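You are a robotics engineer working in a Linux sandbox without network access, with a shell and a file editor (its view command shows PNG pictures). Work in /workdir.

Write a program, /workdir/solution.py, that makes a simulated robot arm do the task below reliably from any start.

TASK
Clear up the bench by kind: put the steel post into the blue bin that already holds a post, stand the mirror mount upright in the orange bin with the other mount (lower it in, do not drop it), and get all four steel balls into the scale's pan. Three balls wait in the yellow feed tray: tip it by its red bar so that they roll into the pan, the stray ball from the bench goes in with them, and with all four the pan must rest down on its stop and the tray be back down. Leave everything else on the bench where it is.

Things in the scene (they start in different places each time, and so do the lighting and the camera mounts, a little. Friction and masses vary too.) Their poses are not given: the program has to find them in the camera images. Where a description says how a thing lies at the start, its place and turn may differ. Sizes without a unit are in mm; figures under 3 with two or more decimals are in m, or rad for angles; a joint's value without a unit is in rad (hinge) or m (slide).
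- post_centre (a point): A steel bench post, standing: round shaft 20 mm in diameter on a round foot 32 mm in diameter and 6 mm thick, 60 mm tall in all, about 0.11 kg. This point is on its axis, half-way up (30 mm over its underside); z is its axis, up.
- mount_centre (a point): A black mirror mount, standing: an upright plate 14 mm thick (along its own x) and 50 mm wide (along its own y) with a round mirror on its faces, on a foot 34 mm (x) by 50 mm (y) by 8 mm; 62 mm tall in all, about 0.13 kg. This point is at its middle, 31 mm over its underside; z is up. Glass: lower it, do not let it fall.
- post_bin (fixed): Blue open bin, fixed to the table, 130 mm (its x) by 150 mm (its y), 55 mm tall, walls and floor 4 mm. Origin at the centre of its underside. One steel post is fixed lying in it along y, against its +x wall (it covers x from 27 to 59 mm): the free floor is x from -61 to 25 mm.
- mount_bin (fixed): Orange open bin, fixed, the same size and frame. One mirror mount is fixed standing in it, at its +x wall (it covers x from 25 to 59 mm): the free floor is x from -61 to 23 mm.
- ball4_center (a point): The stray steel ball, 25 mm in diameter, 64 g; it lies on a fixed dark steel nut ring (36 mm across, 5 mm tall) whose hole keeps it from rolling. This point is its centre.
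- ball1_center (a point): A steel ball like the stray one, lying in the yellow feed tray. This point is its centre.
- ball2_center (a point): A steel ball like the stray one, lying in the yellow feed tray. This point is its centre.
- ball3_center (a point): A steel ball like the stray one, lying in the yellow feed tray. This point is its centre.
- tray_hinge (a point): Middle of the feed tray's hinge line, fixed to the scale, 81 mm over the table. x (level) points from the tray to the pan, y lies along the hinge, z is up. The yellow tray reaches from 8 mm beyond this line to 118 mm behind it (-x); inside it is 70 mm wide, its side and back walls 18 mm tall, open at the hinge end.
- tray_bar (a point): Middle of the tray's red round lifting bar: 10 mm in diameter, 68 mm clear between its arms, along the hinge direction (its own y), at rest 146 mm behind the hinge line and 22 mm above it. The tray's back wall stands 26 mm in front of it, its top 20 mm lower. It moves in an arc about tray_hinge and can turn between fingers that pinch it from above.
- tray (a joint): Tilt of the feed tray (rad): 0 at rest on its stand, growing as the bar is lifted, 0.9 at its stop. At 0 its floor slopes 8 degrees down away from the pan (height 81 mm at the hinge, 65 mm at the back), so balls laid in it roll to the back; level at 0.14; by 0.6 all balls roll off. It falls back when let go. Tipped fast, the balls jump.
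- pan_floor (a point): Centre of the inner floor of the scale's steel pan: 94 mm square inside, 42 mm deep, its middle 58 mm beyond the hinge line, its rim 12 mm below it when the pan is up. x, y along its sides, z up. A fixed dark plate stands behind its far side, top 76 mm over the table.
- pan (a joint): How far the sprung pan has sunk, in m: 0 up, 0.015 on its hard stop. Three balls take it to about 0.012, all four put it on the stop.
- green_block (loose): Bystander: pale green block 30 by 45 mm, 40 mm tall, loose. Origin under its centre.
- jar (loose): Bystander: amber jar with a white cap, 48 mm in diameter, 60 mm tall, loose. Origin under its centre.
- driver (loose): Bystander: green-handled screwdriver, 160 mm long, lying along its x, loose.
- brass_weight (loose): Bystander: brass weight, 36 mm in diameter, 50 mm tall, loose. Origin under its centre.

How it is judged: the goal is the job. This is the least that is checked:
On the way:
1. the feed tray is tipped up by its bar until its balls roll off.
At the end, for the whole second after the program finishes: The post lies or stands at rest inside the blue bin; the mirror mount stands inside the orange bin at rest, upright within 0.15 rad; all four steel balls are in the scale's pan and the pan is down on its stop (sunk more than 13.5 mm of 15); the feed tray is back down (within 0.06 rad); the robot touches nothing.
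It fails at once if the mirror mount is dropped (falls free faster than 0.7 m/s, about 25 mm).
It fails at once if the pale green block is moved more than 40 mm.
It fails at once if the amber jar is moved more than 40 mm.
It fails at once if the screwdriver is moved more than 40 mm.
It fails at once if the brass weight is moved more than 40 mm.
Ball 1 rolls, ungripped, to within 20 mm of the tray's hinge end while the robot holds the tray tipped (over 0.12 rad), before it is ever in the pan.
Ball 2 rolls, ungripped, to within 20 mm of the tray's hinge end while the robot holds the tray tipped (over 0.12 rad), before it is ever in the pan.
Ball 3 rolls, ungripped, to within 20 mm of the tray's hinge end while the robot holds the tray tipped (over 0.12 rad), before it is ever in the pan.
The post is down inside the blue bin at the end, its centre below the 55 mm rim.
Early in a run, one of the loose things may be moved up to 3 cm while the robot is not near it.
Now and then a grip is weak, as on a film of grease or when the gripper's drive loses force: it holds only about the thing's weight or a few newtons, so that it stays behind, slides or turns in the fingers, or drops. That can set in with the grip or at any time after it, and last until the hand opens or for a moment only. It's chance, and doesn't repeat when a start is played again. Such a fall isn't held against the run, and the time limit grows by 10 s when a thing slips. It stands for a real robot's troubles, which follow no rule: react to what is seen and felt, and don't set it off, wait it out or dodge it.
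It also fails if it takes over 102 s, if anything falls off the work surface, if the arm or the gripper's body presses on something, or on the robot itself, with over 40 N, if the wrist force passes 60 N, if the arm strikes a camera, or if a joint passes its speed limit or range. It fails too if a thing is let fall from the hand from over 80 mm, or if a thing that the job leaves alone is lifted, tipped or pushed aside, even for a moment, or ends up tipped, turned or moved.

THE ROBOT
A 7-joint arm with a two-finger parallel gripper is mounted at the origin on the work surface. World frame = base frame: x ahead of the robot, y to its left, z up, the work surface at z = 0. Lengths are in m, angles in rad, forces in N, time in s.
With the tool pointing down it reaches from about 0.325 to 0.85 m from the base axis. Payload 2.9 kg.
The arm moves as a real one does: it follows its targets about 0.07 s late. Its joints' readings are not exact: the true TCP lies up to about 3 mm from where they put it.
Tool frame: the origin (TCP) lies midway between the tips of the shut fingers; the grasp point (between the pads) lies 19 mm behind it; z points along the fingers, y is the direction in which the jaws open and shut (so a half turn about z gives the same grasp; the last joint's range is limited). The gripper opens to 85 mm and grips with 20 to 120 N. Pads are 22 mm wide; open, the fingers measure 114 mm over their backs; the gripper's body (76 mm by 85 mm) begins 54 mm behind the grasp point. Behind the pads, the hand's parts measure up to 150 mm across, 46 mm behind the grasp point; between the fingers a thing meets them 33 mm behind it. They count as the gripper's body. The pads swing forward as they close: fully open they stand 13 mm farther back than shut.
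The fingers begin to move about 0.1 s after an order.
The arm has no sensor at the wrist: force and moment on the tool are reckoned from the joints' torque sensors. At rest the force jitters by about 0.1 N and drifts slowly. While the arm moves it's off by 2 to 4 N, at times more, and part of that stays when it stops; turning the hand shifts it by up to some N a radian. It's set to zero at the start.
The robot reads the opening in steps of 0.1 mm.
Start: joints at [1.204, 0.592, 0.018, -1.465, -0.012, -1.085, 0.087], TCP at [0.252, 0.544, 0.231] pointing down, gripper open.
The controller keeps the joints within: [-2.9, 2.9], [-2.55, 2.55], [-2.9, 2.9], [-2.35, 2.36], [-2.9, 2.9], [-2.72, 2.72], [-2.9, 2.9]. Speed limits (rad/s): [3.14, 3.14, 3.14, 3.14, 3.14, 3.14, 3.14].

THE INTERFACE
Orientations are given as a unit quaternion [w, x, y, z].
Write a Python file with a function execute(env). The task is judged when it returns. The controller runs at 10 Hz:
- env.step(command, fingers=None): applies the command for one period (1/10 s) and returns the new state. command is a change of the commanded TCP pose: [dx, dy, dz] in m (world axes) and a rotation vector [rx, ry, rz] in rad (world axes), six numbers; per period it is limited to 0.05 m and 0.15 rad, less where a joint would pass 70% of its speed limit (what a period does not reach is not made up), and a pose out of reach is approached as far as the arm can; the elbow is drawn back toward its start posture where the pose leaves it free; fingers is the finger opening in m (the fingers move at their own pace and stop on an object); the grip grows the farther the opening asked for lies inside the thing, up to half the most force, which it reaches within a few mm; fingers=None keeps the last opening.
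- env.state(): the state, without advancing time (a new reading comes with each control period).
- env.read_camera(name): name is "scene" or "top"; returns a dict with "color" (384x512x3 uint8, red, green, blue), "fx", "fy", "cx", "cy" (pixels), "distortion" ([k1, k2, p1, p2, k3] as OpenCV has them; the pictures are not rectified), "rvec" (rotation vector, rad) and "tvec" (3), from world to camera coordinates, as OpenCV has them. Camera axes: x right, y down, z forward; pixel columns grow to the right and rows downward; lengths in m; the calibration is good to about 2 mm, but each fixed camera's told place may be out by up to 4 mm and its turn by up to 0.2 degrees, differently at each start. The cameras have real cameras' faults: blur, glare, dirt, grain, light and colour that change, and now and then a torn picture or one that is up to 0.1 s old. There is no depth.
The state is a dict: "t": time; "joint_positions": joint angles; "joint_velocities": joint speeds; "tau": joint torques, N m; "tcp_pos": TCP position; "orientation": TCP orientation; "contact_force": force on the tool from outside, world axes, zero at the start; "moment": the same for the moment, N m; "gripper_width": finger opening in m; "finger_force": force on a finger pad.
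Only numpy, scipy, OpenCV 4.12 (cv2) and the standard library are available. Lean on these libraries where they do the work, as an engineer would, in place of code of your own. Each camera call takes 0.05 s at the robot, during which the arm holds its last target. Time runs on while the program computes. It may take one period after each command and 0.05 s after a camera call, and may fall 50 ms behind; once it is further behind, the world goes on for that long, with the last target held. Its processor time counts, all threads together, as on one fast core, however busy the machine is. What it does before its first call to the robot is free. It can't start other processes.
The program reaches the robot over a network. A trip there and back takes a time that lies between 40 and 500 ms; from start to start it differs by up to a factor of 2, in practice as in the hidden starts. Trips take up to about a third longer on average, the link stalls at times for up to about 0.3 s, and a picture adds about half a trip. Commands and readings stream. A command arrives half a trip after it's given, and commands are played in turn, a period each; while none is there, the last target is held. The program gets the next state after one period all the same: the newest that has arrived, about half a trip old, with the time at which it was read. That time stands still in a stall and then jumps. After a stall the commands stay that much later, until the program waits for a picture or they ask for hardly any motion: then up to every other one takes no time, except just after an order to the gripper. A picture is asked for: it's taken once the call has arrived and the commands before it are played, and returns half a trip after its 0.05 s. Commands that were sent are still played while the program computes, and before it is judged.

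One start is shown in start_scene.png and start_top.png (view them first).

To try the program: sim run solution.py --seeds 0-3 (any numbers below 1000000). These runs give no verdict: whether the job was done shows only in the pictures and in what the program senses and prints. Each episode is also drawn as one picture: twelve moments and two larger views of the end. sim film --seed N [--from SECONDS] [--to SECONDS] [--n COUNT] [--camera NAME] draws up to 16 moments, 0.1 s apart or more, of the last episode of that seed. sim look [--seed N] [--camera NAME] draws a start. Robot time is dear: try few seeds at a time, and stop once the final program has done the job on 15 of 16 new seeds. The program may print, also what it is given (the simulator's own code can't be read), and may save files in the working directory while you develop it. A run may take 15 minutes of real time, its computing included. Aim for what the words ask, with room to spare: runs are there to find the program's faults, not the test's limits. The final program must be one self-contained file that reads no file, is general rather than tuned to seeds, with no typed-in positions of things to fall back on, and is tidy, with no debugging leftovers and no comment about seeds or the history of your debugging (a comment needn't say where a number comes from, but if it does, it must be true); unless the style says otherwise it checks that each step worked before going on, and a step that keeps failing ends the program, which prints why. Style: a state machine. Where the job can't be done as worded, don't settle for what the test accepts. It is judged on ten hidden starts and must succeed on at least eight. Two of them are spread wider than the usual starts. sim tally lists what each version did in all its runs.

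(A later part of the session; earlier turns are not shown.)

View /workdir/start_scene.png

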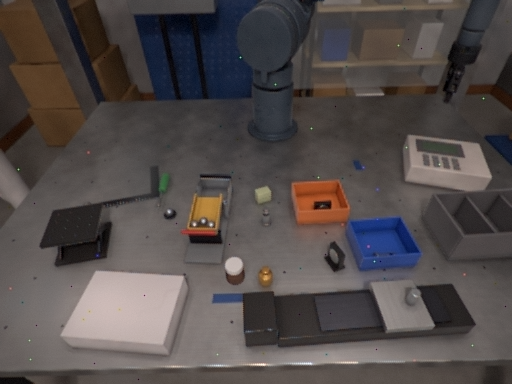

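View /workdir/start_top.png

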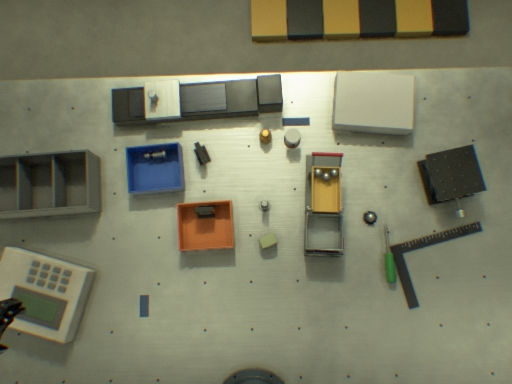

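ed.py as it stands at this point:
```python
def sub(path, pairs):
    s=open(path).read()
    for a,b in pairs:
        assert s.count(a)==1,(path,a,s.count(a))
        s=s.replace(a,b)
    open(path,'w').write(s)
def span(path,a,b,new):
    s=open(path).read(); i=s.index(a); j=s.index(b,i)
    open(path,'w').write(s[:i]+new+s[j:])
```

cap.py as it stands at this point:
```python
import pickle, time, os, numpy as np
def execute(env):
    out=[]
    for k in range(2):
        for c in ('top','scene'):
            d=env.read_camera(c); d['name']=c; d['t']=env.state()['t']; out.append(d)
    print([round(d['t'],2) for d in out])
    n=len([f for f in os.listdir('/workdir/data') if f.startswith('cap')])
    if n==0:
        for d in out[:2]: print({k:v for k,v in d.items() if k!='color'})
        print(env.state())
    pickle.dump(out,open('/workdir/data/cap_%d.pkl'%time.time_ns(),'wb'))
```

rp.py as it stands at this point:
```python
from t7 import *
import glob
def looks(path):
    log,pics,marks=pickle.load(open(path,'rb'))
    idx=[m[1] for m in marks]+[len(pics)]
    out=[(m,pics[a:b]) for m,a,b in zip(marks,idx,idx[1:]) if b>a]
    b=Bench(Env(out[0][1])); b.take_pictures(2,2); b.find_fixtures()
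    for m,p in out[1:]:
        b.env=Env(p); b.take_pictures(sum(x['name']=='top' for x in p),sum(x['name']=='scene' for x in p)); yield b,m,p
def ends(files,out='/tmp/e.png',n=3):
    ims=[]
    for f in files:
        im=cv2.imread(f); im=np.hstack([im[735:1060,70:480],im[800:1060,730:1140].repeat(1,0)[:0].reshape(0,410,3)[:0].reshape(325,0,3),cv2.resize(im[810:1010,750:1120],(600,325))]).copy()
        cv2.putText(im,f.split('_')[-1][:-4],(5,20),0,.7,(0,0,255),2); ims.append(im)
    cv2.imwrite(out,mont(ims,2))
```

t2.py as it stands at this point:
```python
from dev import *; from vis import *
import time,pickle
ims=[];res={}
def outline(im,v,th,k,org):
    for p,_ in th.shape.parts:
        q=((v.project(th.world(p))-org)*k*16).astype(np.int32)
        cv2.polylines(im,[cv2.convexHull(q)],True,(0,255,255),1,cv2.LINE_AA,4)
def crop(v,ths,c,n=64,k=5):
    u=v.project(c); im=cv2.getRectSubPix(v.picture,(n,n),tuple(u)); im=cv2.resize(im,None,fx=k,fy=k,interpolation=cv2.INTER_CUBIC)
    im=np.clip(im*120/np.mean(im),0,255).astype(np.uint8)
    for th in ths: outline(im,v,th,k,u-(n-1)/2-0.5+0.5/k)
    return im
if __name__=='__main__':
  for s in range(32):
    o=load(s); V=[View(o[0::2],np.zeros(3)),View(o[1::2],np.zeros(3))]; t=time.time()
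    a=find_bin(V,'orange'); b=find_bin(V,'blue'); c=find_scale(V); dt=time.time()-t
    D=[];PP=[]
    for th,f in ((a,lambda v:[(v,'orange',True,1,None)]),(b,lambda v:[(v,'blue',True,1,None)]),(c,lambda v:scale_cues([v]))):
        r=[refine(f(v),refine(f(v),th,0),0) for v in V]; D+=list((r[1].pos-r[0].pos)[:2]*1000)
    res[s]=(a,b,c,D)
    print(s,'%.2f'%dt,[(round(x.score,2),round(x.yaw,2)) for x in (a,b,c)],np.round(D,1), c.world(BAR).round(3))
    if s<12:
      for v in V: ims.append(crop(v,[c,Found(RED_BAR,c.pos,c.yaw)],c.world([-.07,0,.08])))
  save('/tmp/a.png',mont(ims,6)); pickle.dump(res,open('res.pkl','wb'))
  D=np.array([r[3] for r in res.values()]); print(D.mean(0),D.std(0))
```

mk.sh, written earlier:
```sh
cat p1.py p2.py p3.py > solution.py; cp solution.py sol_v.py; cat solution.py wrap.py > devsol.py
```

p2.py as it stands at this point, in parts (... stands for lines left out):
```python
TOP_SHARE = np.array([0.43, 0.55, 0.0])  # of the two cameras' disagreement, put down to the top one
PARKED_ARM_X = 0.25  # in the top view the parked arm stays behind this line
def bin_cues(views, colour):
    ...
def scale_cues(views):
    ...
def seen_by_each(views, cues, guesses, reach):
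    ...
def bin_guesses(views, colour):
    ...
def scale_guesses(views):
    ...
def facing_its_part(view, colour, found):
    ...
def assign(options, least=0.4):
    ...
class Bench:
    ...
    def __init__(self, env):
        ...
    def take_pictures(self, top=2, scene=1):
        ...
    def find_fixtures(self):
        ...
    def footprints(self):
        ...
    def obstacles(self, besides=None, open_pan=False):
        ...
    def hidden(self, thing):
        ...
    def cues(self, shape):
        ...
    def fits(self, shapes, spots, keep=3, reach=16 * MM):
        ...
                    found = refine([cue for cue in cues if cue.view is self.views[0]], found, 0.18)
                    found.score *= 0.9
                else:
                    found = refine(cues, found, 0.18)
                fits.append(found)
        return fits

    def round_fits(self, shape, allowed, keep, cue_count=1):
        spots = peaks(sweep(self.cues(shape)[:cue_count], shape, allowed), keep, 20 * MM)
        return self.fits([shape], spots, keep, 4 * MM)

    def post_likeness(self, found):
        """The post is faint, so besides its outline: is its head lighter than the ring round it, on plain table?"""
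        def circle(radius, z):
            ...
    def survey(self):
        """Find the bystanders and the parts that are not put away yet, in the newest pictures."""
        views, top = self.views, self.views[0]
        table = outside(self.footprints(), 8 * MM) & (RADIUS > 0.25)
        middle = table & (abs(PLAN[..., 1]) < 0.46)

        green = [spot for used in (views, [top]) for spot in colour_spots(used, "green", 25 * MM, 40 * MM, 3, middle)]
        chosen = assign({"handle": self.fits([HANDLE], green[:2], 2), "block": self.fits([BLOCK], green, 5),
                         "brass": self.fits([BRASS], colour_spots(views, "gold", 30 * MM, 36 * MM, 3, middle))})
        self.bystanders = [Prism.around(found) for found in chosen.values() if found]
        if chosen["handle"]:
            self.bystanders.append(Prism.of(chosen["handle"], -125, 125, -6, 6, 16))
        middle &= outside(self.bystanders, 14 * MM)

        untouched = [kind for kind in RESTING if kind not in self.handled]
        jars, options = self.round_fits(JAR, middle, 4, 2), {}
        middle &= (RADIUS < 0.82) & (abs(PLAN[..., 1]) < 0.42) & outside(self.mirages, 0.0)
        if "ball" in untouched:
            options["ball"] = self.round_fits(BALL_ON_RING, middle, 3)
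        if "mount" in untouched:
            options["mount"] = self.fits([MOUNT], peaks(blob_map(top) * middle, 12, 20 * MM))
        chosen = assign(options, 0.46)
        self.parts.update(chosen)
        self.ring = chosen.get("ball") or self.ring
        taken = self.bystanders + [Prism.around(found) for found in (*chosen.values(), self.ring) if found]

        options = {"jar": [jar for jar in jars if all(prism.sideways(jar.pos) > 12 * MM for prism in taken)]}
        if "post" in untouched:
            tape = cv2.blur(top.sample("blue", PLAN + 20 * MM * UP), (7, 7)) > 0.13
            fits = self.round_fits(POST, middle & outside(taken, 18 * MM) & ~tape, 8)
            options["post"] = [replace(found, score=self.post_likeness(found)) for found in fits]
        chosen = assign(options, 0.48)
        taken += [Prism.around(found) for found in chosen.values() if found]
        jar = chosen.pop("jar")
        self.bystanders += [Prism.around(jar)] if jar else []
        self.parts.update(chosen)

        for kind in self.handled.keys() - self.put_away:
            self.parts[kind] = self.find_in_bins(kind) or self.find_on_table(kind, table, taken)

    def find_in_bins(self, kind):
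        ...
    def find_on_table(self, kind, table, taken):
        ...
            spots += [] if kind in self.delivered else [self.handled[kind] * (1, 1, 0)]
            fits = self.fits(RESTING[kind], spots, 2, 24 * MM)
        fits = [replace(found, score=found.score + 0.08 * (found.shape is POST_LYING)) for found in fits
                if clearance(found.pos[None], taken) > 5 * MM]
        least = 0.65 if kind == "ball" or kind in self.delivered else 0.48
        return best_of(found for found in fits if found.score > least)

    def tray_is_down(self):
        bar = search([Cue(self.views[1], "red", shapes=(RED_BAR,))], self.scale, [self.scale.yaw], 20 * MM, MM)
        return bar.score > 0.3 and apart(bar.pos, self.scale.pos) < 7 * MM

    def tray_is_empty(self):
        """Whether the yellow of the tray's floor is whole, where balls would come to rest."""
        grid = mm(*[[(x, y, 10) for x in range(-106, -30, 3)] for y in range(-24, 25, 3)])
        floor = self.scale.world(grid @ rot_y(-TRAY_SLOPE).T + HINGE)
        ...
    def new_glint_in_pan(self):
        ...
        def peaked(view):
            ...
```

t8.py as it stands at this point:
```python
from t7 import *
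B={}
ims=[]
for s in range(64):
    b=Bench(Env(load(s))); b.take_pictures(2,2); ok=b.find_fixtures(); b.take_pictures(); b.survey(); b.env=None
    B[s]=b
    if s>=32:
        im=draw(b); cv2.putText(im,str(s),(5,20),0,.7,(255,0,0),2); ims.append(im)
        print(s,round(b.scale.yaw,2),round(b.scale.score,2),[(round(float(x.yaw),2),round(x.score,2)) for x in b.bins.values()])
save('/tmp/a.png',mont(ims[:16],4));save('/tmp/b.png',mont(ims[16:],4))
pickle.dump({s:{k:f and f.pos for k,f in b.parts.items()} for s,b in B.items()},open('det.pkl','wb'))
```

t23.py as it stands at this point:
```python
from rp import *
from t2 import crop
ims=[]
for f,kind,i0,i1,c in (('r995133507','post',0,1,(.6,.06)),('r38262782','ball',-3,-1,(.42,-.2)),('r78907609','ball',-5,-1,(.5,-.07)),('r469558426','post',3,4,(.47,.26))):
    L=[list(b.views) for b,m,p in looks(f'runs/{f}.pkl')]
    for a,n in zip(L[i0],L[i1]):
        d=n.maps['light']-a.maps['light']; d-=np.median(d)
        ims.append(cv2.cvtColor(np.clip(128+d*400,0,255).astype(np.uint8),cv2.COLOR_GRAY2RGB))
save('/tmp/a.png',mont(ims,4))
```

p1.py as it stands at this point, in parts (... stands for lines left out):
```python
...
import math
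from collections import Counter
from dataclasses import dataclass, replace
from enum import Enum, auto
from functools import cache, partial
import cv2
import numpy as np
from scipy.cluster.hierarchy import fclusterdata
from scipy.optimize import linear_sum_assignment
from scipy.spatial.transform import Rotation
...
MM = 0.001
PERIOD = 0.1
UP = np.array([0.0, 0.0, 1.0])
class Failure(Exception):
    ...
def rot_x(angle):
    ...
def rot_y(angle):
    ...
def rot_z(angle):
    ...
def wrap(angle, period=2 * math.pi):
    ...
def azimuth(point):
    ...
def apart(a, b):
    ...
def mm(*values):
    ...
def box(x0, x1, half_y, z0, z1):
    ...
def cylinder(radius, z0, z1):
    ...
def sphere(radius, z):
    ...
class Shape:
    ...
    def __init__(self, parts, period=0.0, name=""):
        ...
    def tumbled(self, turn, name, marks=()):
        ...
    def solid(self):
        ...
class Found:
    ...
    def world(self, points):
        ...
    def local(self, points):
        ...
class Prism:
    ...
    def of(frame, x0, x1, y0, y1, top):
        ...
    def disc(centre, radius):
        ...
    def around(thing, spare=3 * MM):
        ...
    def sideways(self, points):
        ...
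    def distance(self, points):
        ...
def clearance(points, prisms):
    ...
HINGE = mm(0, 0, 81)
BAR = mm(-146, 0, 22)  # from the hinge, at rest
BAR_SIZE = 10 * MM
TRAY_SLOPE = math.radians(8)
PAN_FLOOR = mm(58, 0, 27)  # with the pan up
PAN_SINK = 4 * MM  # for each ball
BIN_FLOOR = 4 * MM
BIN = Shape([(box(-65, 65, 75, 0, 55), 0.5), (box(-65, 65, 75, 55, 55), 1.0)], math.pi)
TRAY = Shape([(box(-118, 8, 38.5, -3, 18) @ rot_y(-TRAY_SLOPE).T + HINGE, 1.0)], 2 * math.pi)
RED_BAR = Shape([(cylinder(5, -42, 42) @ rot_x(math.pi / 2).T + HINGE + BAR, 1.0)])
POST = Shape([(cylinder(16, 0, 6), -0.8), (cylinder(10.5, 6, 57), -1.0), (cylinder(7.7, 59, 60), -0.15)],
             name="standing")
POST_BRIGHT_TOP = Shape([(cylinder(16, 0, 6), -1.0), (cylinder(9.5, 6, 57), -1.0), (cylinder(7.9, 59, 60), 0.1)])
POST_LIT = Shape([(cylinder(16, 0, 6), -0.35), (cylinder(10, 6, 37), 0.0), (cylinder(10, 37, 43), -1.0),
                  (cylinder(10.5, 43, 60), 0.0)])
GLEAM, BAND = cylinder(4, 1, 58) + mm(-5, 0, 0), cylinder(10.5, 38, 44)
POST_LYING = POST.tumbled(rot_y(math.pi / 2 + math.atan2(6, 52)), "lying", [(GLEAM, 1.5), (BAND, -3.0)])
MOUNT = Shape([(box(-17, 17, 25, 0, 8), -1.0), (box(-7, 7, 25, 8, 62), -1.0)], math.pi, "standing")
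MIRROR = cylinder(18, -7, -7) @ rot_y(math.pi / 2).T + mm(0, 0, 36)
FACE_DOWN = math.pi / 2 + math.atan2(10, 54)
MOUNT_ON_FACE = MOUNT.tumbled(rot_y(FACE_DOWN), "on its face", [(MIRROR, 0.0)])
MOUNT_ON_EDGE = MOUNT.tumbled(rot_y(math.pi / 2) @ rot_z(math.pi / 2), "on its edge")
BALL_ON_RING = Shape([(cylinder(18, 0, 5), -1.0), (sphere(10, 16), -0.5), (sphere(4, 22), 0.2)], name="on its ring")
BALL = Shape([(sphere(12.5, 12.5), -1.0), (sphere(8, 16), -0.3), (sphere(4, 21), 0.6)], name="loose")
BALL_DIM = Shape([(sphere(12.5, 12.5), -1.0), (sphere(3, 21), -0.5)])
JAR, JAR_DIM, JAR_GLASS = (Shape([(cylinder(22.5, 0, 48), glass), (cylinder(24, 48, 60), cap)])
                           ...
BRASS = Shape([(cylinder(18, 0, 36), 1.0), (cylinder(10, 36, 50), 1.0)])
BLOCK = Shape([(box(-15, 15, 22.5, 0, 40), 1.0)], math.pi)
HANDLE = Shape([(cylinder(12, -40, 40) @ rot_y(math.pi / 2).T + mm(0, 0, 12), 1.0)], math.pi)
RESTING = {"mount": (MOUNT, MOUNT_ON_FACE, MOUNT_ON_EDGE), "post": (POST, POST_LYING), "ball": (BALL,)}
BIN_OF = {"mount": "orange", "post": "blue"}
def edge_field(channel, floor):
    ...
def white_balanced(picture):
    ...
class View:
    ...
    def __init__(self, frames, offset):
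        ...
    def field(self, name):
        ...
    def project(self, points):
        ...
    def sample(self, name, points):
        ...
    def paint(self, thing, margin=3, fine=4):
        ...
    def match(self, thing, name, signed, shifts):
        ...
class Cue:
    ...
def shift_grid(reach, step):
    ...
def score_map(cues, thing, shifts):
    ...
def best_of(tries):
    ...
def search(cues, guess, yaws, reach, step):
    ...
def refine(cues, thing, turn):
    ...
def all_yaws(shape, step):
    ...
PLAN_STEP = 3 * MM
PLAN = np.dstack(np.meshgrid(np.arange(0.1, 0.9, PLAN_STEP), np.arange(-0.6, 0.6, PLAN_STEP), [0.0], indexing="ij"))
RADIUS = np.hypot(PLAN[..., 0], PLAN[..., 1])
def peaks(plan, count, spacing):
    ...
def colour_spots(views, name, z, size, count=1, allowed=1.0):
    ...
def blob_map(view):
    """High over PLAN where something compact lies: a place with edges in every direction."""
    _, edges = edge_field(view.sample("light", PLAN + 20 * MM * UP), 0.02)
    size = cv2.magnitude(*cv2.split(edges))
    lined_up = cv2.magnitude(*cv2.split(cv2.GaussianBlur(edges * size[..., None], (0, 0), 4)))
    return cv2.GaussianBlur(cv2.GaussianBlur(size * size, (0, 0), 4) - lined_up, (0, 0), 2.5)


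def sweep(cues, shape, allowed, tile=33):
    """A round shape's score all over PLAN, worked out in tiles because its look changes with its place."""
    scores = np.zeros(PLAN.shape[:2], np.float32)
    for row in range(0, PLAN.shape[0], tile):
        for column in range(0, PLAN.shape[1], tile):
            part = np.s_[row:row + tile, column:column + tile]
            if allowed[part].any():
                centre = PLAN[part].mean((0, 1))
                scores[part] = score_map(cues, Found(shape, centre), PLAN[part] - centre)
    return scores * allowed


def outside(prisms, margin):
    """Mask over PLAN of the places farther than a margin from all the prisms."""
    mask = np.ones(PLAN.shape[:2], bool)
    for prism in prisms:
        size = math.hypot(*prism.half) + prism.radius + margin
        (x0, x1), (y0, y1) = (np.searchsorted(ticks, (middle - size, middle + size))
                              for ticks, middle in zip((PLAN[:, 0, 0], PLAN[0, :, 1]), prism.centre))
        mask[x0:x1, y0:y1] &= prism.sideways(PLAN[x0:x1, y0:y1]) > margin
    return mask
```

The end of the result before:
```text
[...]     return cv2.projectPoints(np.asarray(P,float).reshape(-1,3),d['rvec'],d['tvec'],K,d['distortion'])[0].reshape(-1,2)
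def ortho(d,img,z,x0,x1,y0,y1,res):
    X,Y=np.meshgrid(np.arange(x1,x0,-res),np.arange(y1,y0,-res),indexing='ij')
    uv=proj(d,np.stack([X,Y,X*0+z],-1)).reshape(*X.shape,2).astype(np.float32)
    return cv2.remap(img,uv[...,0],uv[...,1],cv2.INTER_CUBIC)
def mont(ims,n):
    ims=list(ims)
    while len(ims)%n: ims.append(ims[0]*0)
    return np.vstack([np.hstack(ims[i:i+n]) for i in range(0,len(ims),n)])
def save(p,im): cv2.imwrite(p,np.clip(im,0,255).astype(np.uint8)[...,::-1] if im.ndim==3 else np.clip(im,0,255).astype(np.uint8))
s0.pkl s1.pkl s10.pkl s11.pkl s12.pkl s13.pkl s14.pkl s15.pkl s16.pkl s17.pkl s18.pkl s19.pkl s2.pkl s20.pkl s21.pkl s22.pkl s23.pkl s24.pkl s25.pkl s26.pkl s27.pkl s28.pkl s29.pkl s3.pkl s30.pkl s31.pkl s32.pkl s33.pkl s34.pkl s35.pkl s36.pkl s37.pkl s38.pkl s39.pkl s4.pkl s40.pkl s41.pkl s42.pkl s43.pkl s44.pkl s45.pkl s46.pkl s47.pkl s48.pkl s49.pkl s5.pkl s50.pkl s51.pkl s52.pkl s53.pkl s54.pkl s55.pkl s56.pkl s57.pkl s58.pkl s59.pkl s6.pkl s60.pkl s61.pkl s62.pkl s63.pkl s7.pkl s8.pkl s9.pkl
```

```bash
cd /workdir && python - <<'E'
from ed import *
sub('p2.py',[('(RADIUS < 0.82)','(abs(RADIUS - 0.55) < 0.225)')])
E
sh mk.sh; sim run cap.py --seeds 1001 >/dev/null; sim run cap.py --seeds 100-130 | tail -1; i=64; for f in $(ls data/cap_* | sort); do mv $f data/s$i.pkl; i=$((i+1)); done; echo $i
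cat > t25.py <<'E'
from rp import *
from t2 import crop
from multiprocessing import Pool
def one(s):
    b=Bench(Env(load(s))); b.take_pictures(2,2); ok=b.find_fixtures(); b.take_pictures()
    pl=b.post_likeness; L=[]
    b.post_likeness=lambda f:(L.append((pl(f),f.pos)),pl(f))[1]
    b.survey(); p=b.parts['post']
    alt=max([(round(float(x),2),q[:2].round(2).tolist()) for x,q in L if not p or apart(q,p.pos)>.012])
    print(s,ok,len(b.bystanders),{k:f and round(float(f.score),2) for k,f in b.parts.items()},p and p.pos[:2].round(2),'alt',alt,b.tray_is_empty(),b.tray_is_down())
    im=draw(b,res=.003); cv2.putText(im,str(s),(5,20),0,.7,(255,0,0),2)
    return im
R=Pool(4).map(one,range(64,96)); save('/tmp/b.png',mont(R,6))
E
python t25.py | sort -n
```

View /tmp/b.png

```text
31 run
96
64 True 5 {'mount': 0.87, 'post': 0.65, 'ball': 0.85} [ 0.34 -0.3 ] alt (0.51, [0.45, 0.07]) False True
65 True 5 {'mount': 0.77, 'post': 0.87, 'ball': 0.93} [0.55 0.  ] alt (0.53, [0.74, -0.1]) False True
66 True 5 {'mount': 0.73, 'post': 1.0, 'ball': 0.8} [ 0.46 -0.14] alt (0.58, [0.29, 0.3]) False True
67 True 5 {'mount': 0.71, 'post': 0.8, 'ball': 0.81} [ 0.61 -0.04] alt (0.53, [0.51, 0.41]) False True
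68 True 5 {'mount': 0.85, 'post': 0.77, 'ball': 0.85} [ 0.61 -0.02] alt (0.51, [0.68, -0.07]) False True
69 True 5 {'mount': 0.84, 'post': 0.91, 'ball': 0.92} [0.42 0.05] alt (0.47, [0.75, -0.09]) False True
70 True 5 {'mount': 0.82, 'post': 0.77, 'ball': 0.83} [ 0.65 -0.04] alt (0.56, [0.74, -0.08]) False True
71 True 5 {'mount': 0.82, 'post': 0.71, 'ball': 0.87} [0.6  0.09] alt (0.59, [0.27, 0.3]) False True
72 True 5 {'mount': 0.81, 'post': 0.91, 'ball': 0.82} [0.44 0.12] alt (0.62, [0.75, -0.1]) False True
73 True 5 {'mount': 0.87, 'post': 0.86, 'ball': 0.9} [ 0.35 -0.25] alt (0.53, [0.68, -0.12]) False True
74 True 5 {'mount': 0.81, 'post': 0.85, 'ball': 0.9} [0.42 0.08] alt (0.58, [0.26, 0.3]) False True
75 True 5 {'mount': 0.85, 'post': 0.8, 'ball': 0.94} [ 0.51 -0.07] alt (0.64, [0.72, -0.12]) False True
76 True 5 {'mount': 0.79, 'post': 0.91, 'ball': 0.72} [ 0.45 -0.12] alt (0.55, [0.71, -0.09]) False True
77 True 5 {'mount': 0.78, 'post': 0.63, 'ball': 0.81} [0.57 0.03] alt (0.51, [0.63, 0.35]) False True
78 True 5 {'mount': 0.79, 'post': 0.86, 'ball': 0.81} [ 0.35 -0.24] alt (0.57, [0.71, -0.08]) False True
79 True 5 {'mount': 0.78, 'post': 0.67, 'ball': 0.75} [0.52 0.06] alt (0.43, [0.27, -0.35]) False True
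80 True 5 {'mount': 0.85, 'post': 0.87, 'ball': 0.88} [ 0.44 -0.05] alt (0.62, [0.26, 0.3]) False True
81 True 5 {'mount': 0.84, 'post': 0.74, 'ball': 0.82} [ 0.47 -0.03] alt (0.55, [0.26, 0.3]) False True
82 True 5 {'mount': 0.87, 'post': 0.96, 'ball': 0.86} [ 0.55 -0.04] alt (0.46, [0.75, -0.1]) False True
83 True 5 {'mount': 0.85, 'post': 0.98, 'ball': 0.92} [0.46 0.02] alt (0.54, [0.61, -0.23]) False True
84 True 5 {'mount': 0.81, 'post': 0.91, 'ball': 0.83} [ 0.45 -0.08] alt (0.48, [0.27, 0.3]) False True
85 True 5 {'mount': 0.83, 'post': 0.86, 'ball': 0.88} [0.61 0.09] alt (0.54, [0.72, -0.12]) False True
86 True 5 {'mount': 0.83, 'post': 0.74, 'ball': 0.88} [ 0.38 -0.22] alt (0.51, [0.74, -0.14]) False True
87 True 5 {'mount': 0.86, 'post': 0.74, 'ball': 0.81} [ 0.58 -0.02] alt (0.61, [0.29, 0.3]) False True
88 True 5 {'mount': 0.78, 'post': 0.68, 'ball': 0.89} [ 0.6  -0.02] alt (0.48, [0.42, -0.41]) False True
89 True 5 {'mount': 0.79, 'post': 0.8, 'ball': 0.73} [ 0.54 -0.  ] alt (0.56, [0.27, 0.31]) False True
90 True 5 {'mount': 0.76, 'post': 0.57, 'ball': 0.8} [0.27 0.3 ] alt (0.51, [0.3, 0.3]) False True
91 True 5 {'mount': 0.86, 'post': 0.73, 'ball': 0.85} [0.44 0.1 ] alt (0.62, [0.29, 0.3]) False True
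92 True 5 {'mount': 0.8, 'post': 0.82, 'ball': 0.74} [ 0.51 -0.04] alt (0.63, [0.28, 0.3]) False True
93 True 5 {'mount': 0.8, 'post': 0.87, 'ball': 0.81} [ 0.51 -0.1 ] alt (0.62, [0.26, 0.3]) False True
94 True 5 {'mount': 0.92, 'post': 0.85, 'ball': 0.89} [ 0.33 -0.29] alt (0.63, [0.66, 0.07]) False False
95 True 5 {'mount': 0.7, 'post': 0.56, 'ball': 0.82} [ 0.4  -0.18] alt (0.55, [0.58, -0.0]) False True
```

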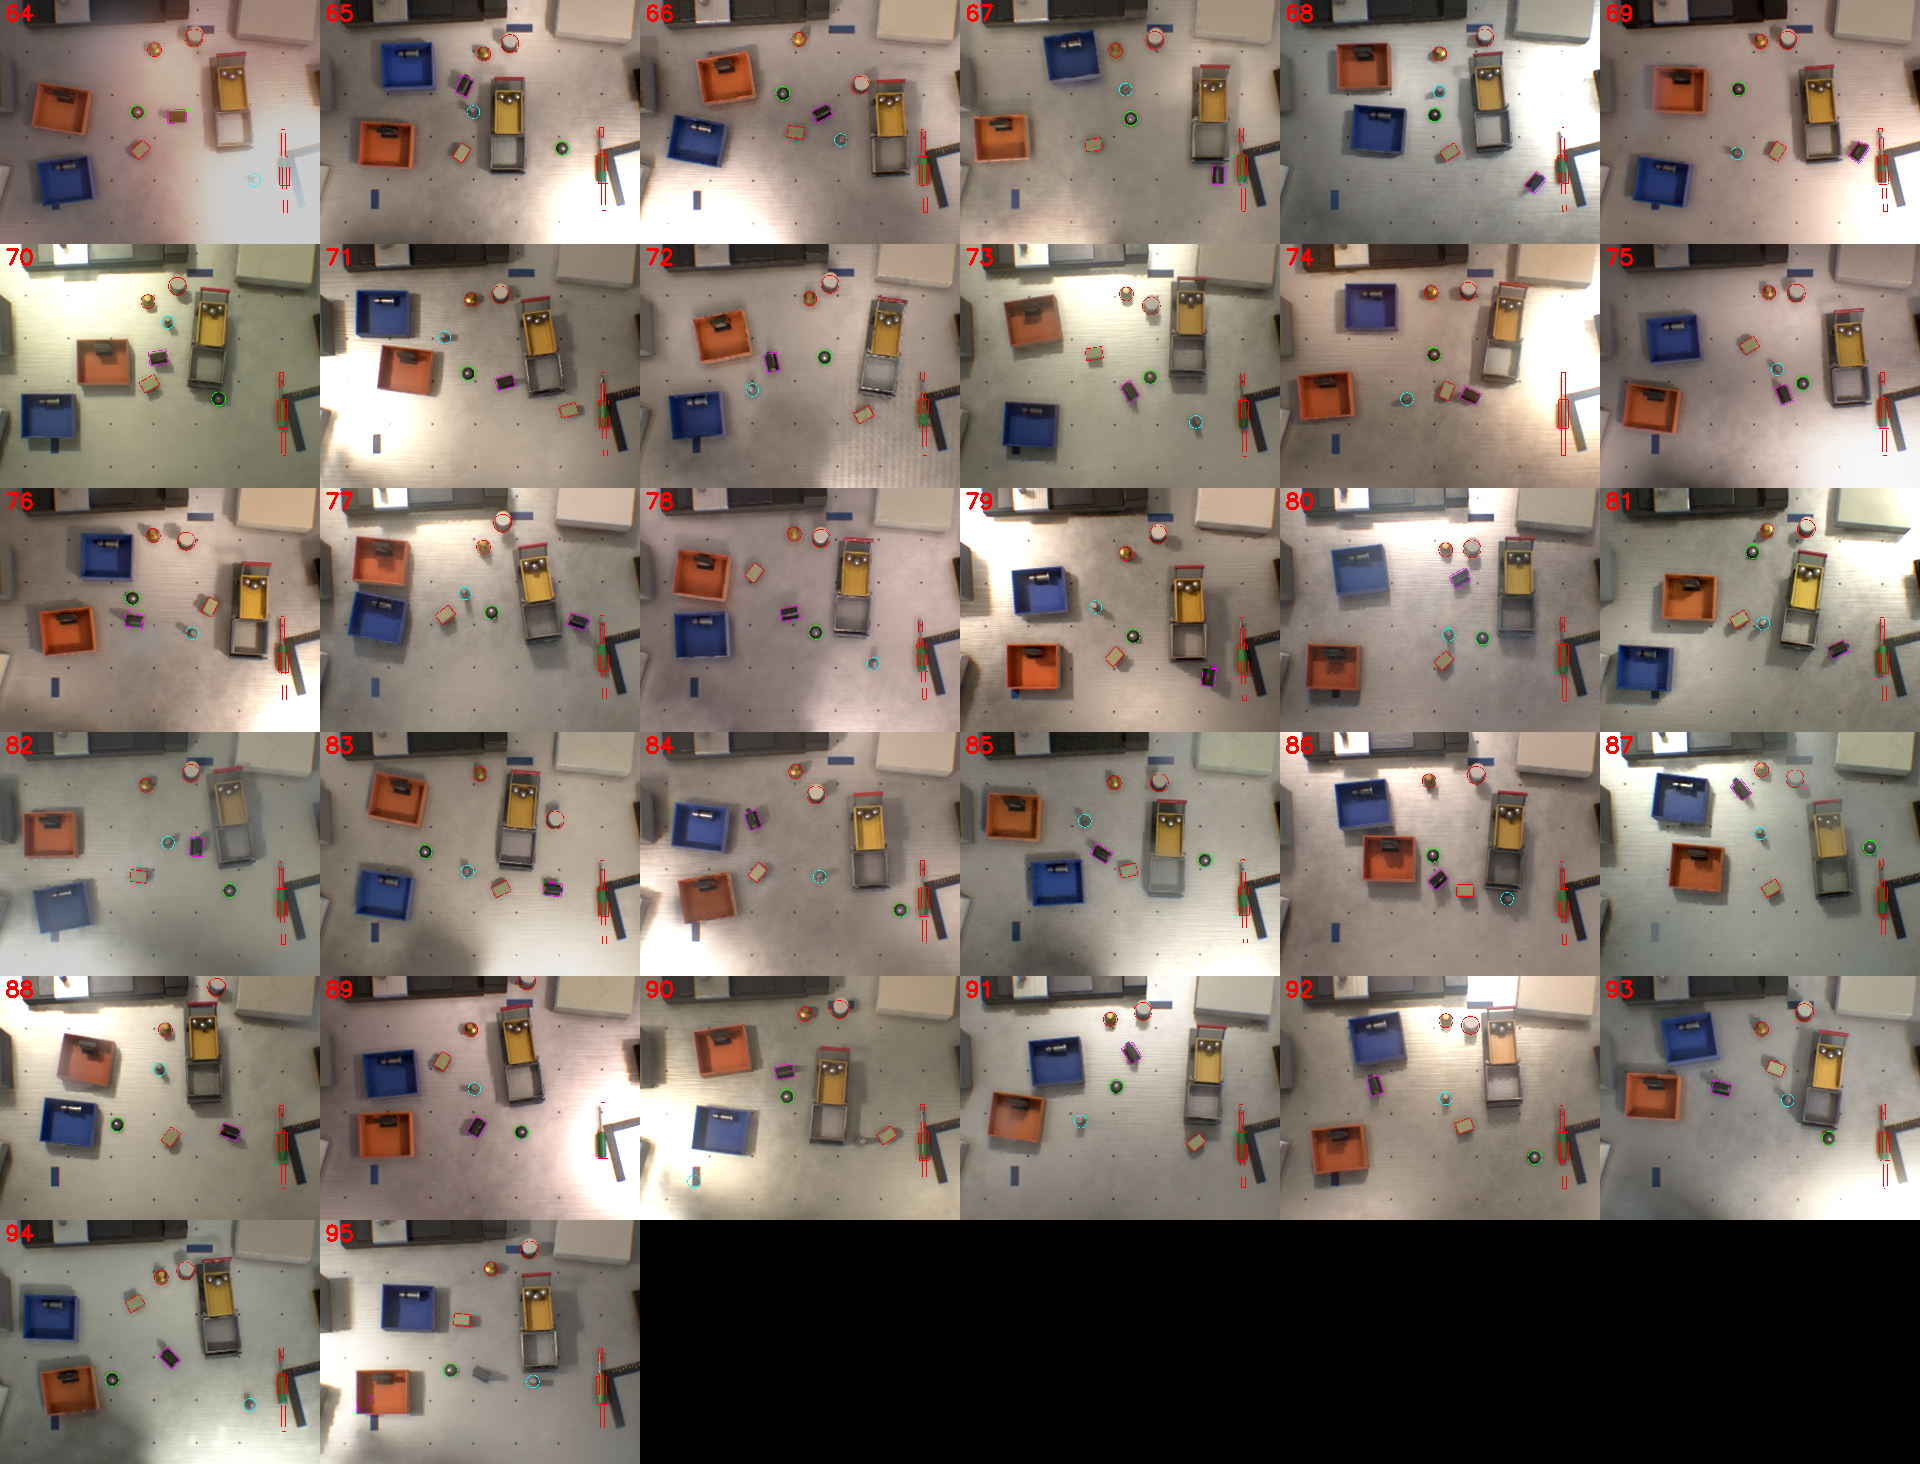

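```bash
cd /workdir && cat > t26.py <<'E'
from rp import *
from t2 import crop
import sol_v
np.set_printoptions(precision=3,suppress=True)
ims=[]
for s,cs in ((90,[(.405,-.24),(.27,.3)]),(95,[(.42,-.025),(.35,.33),(.4,-.18)]),(94,[None])):
    b=Bench(Env(load(s))); b.take_pictures(2,2); ok=b.find_fixtures(); b.take_pictures()
    A=sol_v.assign
    def spy(o,l=.4):
        for k in o:
            if k in('mount','post'): print(s,k,[(f.pos[:2].tolist().__repr__()[:0]+str(f.pos[:2]),round(float(f.score),2)) for f in o[k]])
        return A(o,l)
    sol_v.assign=spy; b.survey(); sol_v.assign=A
    print([(f.pos,f.yaw,f.score) for f in (b.scale,*b.bins.values())],b.offsets)
    bar=search([Cue(b.views[1],"red",shapes=(RED_BAR,))],b.scale,[b.scale.yaw],.02,MM); print('bar',bar.score,bar.pos-b.scale.pos)
    for c in cs:
        c=np.array([*c,.02]) if c else b.scale.world(HINGE+BAR)
        for v in b.views: ims.append(crop(v,[f for f in (*b.parts.values(),*b.bins.values(),b.scale,replace(b.scale,shape=RED_BAR)) if f],c,80,6))
save('/tmp/a.png',mont(ims,4))
E
python t26.py
```

View /tmp/a.png

```text
90 mount [('[0.594 0.029]', 0.76), ('[0.595 0.026]', 0.71), ('[ 0.42  -0.423]', 0.48)]
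90 post [('[0.265 0.299]', 0.57), ('[0.296 0.3  ]', 0.51), ('[0.707 0.127]', 0.42), ('[ 0.418 -0.409]', 0.36), ('[ 0.414 -0.317]', 0.42), ('[0.626 0.117]', 0.31), ('[0.669 0.122]', 0.43), ('[0.273 0.389]', 0.4)]
[(array([ 0.498, -0.104,  0.   ]), np.float64(3.0529833310815926), 0.6552633047103882), (array([0.652, 0.209, 0.   ]), np.float64(0.1499999999999999), 0.6582426428794861), (array([0.417, 0.216, 0.   ]), np.float64(-0.1249259869231274), 0.6904010772705078)] [[ 0.002 -0.002  0.   ]
 [-0.002  0.002 -0.   ]]
bar 0.9585838913917542 [-0.002  0.004  0.   ]
95 mount [('[0.328 0.328]', 0.7), ('[ 0.58  -0.012]', 0.47), ('[ 0.418 -0.418]', 0.51)]
95 post [('[ 0.579 -0.002]', 0.55), ('[ 0.412 -0.038]', 0.48), ('[0.413 0.344]', 0.27), ('[ 0.708 -0.317]', 0.49), ('[ 0.417 -0.402]', 0.33), ('[ 0.397 -0.178]', 0.56), ('[ 0.386 -0.412]', 0.34), ('[0.567 0.387]', 0.25)]
[(array([ 0.549, -0.187,  0.   ]), np.float64(3.1942578198804914), 0.710821270942688), (array([0.365, 0.264, 0.   ]), np.float64(0.0), 0.6522966623306274), (array([0.612, 0.19 , 0.   ]), np.float64(-0.033259320256458835), 0.7076730132102966)] [[-0.001 -0.001  0.   ]
 [ 0.002  0.    -0.   ]]
bar 0.9651240110397339 [ 0.    -0.003  0.   ]
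94 mount [('[ 0.468 -0.047]', 0.92), ('[ 0.468 -0.047]', 0.91), ('[ 0.423 -0.421]', 0.49)]
94 post [('[ 0.327 -0.288]', 0.85), ('[0.665 0.071]', 0.63), ('[ 0.767 -0.076]', 0.46), ('[ 0.42  -0.403]', 0.31), ('[ 0.382 -0.418]', 0.37), ('[ 0.719 -0.086]', 0.58), ('[0.215 0.262]', 0.41), ('[0.358 0.381]', 0.4)]
[(array([ 0.59 , -0.192,  0.   ]), np.float64(-3.0457050444784004), 0.5324780344963074), (array([0.37 , 0.248, 0.   ]), np.float64(0.1349999999999998), 0.5537363290786743), (array([0.585, 0.303, 0.   ]), np.float64(-0.048259320256459404), 0.6312056183815002)] [[ 0.001 -0.     0.   ]
 [-0.001  0.    -0.   ]]
bar 0.6726203560829163 [-0.004  0.011  0.   ]
```

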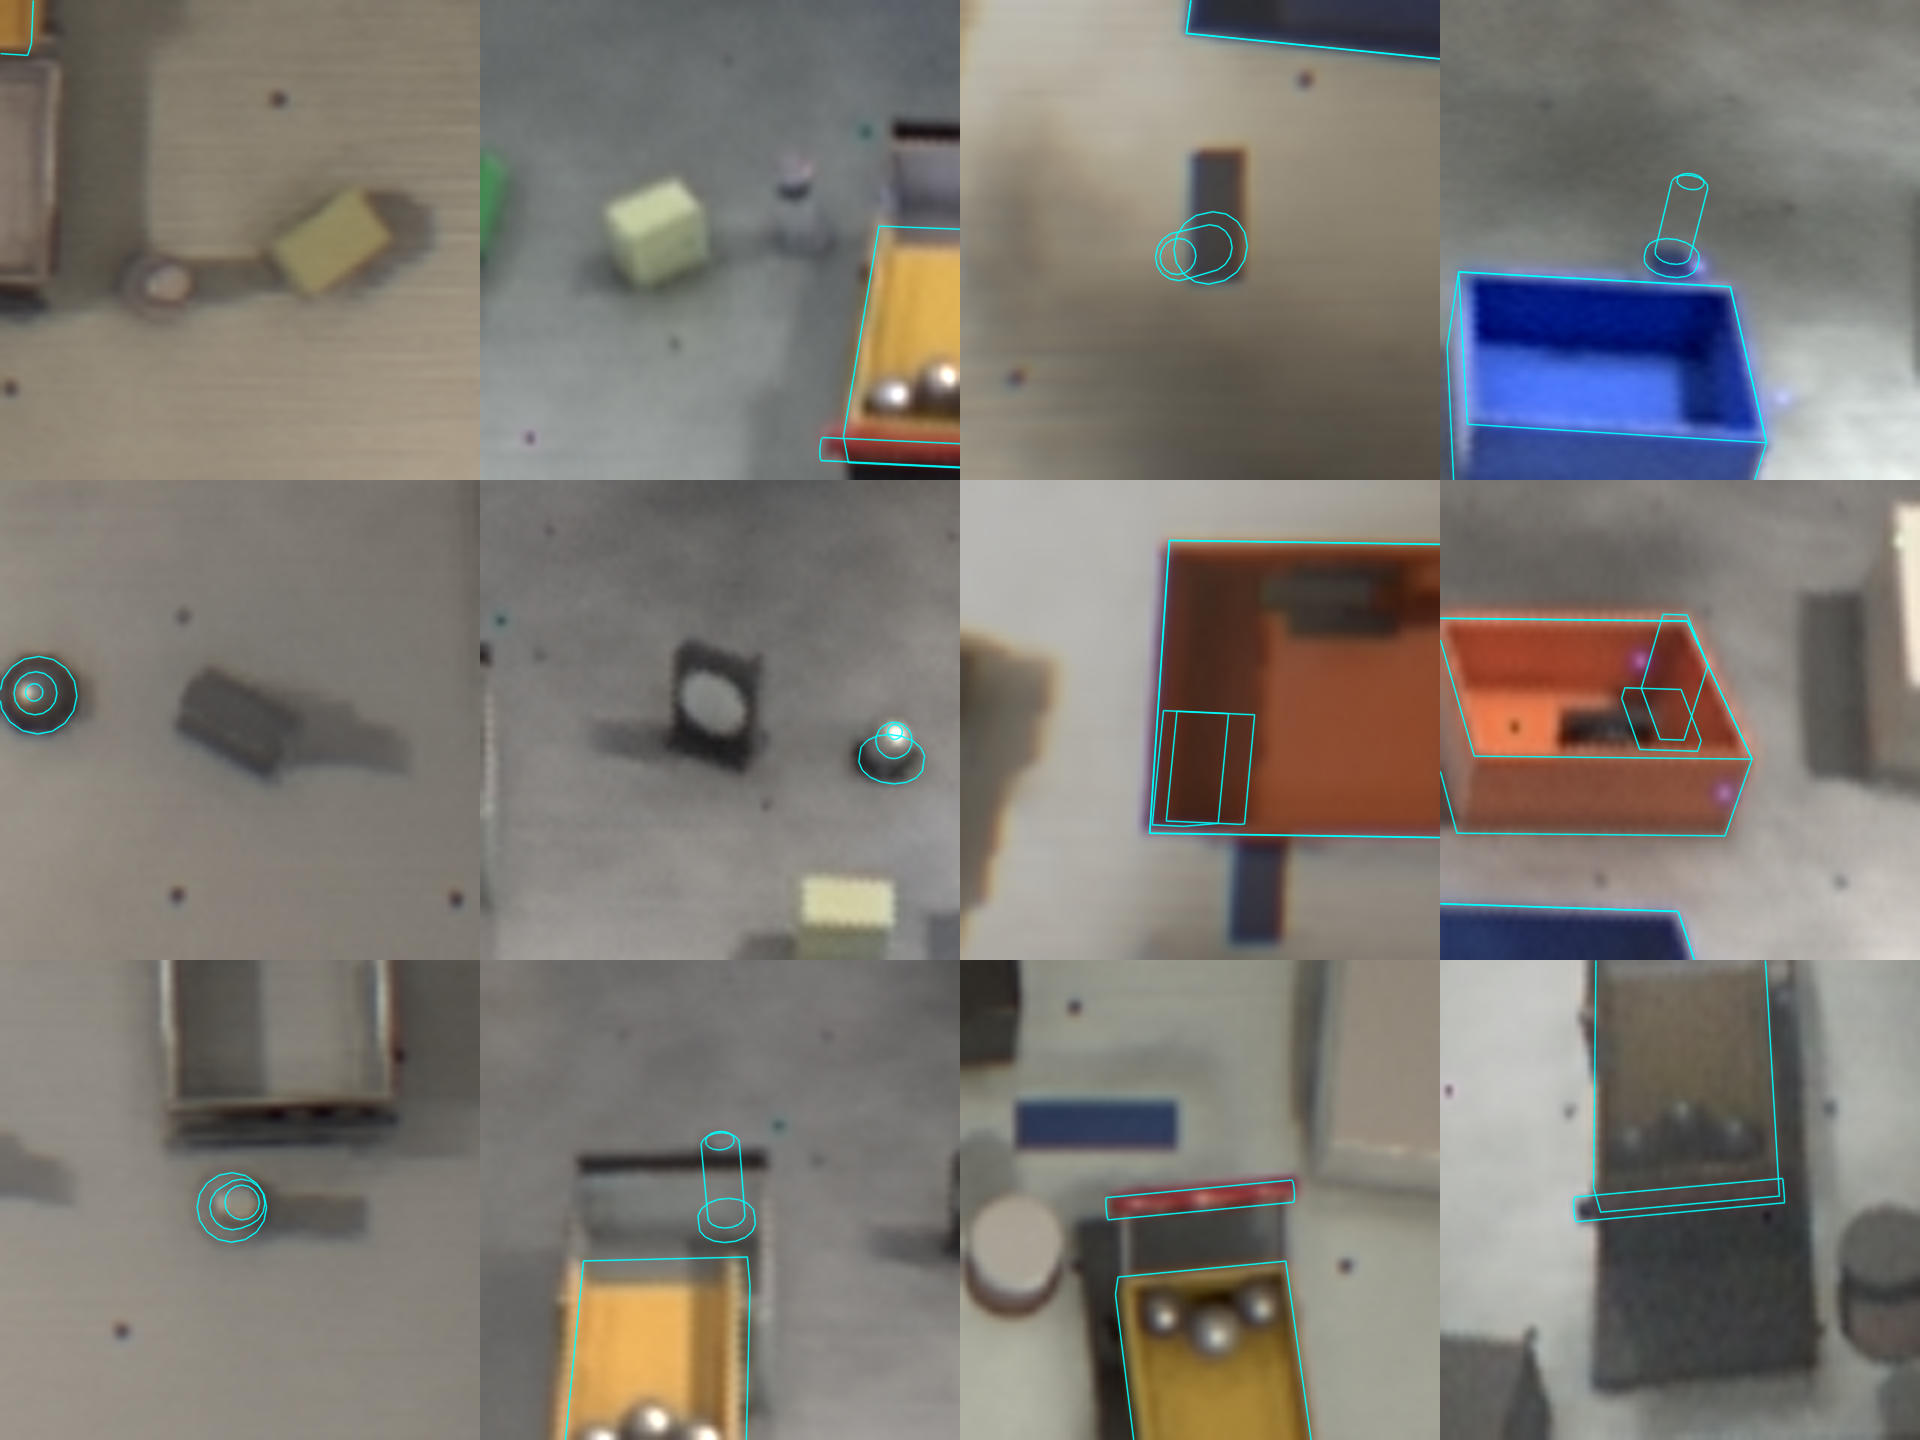

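```bash
cd /workdir && cat > t27.py <<'E'
from rp import *
from multiprocessing import Pool
lab=pickle.load(open('lab.pkl','rb'))
def one(s):
    b=Bench(Env(load(s))); b.take_pictures(2,2); b.find_fixtures(); b.take_pictures(); b.survey()
    return {k:f.pos for k,f in b.parts.items()}
if not isinstance(lab,dict): lab=dict(enumerate(lab))
for s,r in zip(range(64,96),Pool(4).map(one,range(64,96))): lab[s]=r
lab[90]['post']=np.array([.39,-.2,0]); lab[95]['mount']=np.array([.42,-.022,0])
pickle.dump(lab,open('lab.pkl','wb'))
E
python t27.py; python - <<'E'
from ed import *
span('p1.py','def sweep(','def outside(','''def sweep(cues, shape, allowed, tile=33):
    """A shape's best score all over PLAN, worked out in tiles because its look changes with its place."""
    scores = np.zeros(PLAN.shape[:2], np.float32)
    for row in range(0, PLAN.shape[0], tile):
        for column in range(0, PLAN.shape[1], tile):
            part = np.s_[row:row + tile, column:column + tile]
            if allowed[part].any():
                centre = PLAN[part].mean((0, 1))
                scores[part] = np.max([score_map(cues, Found(shape, centre, yaw), PLAN[part] - centre)
                                       for yaw in all_yaws(shape, math.pi / 8)], axis=0)
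    return scores * allowed


''')
s=open('p2.py').read().replace('round_fits','fits_anywhere'); open('p2.py','w').write(s)
sub('p2.py',[('self.fits([MOUNT], peaks(blob_map(top) * middle, 12, 20 * MM))','self.fits_anywhere(MOUNT, middle, 4)'),
('''        return bar.score > 0.3 and apart(bar.pos, self.scale.pos) < 7 * MM''','''        return bar.score > 0.3 and abs(self.scale.local(bar.pos)[0]) < 7 * MM'''),
('''    def tray_is_down(self):
''','''    def tray_is_down(self):
        """To the scene camera a raised bar seems shifted along the tray."""
'''),
('~tape, 8)','~tape, 16)')])
E
sh mk.sh; cat > t28.py <<'E'
from rp import *
import sol_v
from multiprocessing import Pool
lab=pickle.load(open('lab.pkl','rb'))
def one(s):
    b=Bench(Env(load(s))); b.take_pictures(2,2); b.find_fixtures(); b.take_pictures(); O={}
    A=sol_v.assign
    def spy(o,l=.4): O.update(o); return A(o,l)
    sol_v.assign=spy; t=time.process_time(); b.survey(); t=time.process_time()-t; sol_v.assign=A
    M={}
    for k in RESTING:
        tr=max([f.score for f in O[k] if apart(f.pos,lab[s][k])<.014]+[0]); fa=max([(f.score,*f.pos[:2]) for f in O[k] if apart(f.pos,lab[s][k])>.02]+[(0,0,0)])
        M[k]=np.round([tr-fa[0],s,tr,*fa[1:]],2).tolist()
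        if not b.parts[k] or apart(b.parts[k].pos,lab[s][k])>.009: print('BAD',s,k,b.parts[k] and b.parts[k].pos,lab[s][k])
    if len(b.bystanders)<5 or b.tray_is_empty() or not b.tray_is_down(): print('OTHER',s)
    F=[]
    for f in O['post']:
        def circle(r,z,v=0): return b.views[v].sample("light",f.world(cylinder(r,z,z))[None])[0]
        top,scene=b.cues(POST); f=search([top],f,[0.],4*MM,.5*MM); side=search([scene],f,[0.],3*MM,MM).score
        dip=circle(3,59).mean()-np.min([circle(r,59) for r in (9,12,15)],axis=0)
        ax=b.views[1].sample('light',f.world(mm(*[[(0,y,z) for y in range(-8,9,4)] for z in range(4,60,3)])))
        F.append((s,apart(f.pos,lab[s]['post']),f.score,side,b.hidden(f),circle(30,20).std(),dip.mean(),np.percentile(dip,25),ax.std(),*f.pos[:2]))
    return M,t,F
R=Pool(4).map(one,range(96))
for k in RESTING: print(k,sorted(r[0][k] for r in R)[:6])
print('time',np.mean([r[1] for r in R])); np.save('/tmp/F.npy',np.array([f for r in R for f in r[2]]))
E
python t28.py
```

```text
mount [[0.08, 36.0, 0.75, 0.4, -0.07], [0.08, 59.0, 0.74, 0.28, 0.34], [0.13, 24.0, 0.78, 0.35, 0.17], [0.13, 39.0, 0.77, 0.48, -0.14], [0.14, 38.0, 0.76, 0.56, 0.3], [0.14, 56.0, 0.66, 0.42, -0.42]]
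post [[0.0, 95.0, 0.56, 0.58, -0.0], [0.05, 40.0, 0.59, 0.38, -0.13], [0.05, 77.0, 0.63, 0.29, 0.3], [0.06, 70.0, 0.77, 0.28, 0.3], [0.08, 31.0, 0.82, 0.27, 0.3], [0.08, 59.0, 0.7, 0.29, 0.3]]
ball [[0.03, 0.0, 0.82, 0.43, -0.12], [0.06, 59.0, 0.74, 0.45, -0.1], [0.07, 21.0, 0.83, 0.4, -0.15], [0.07, 66.0, 0.8, 0.46, -0.14], [0.08, 53.0, 0.71, 0.5, -0.02], [0.08, 76.0, 0.72, 0.45, -0.12]]
time 1.3460848854791667
```

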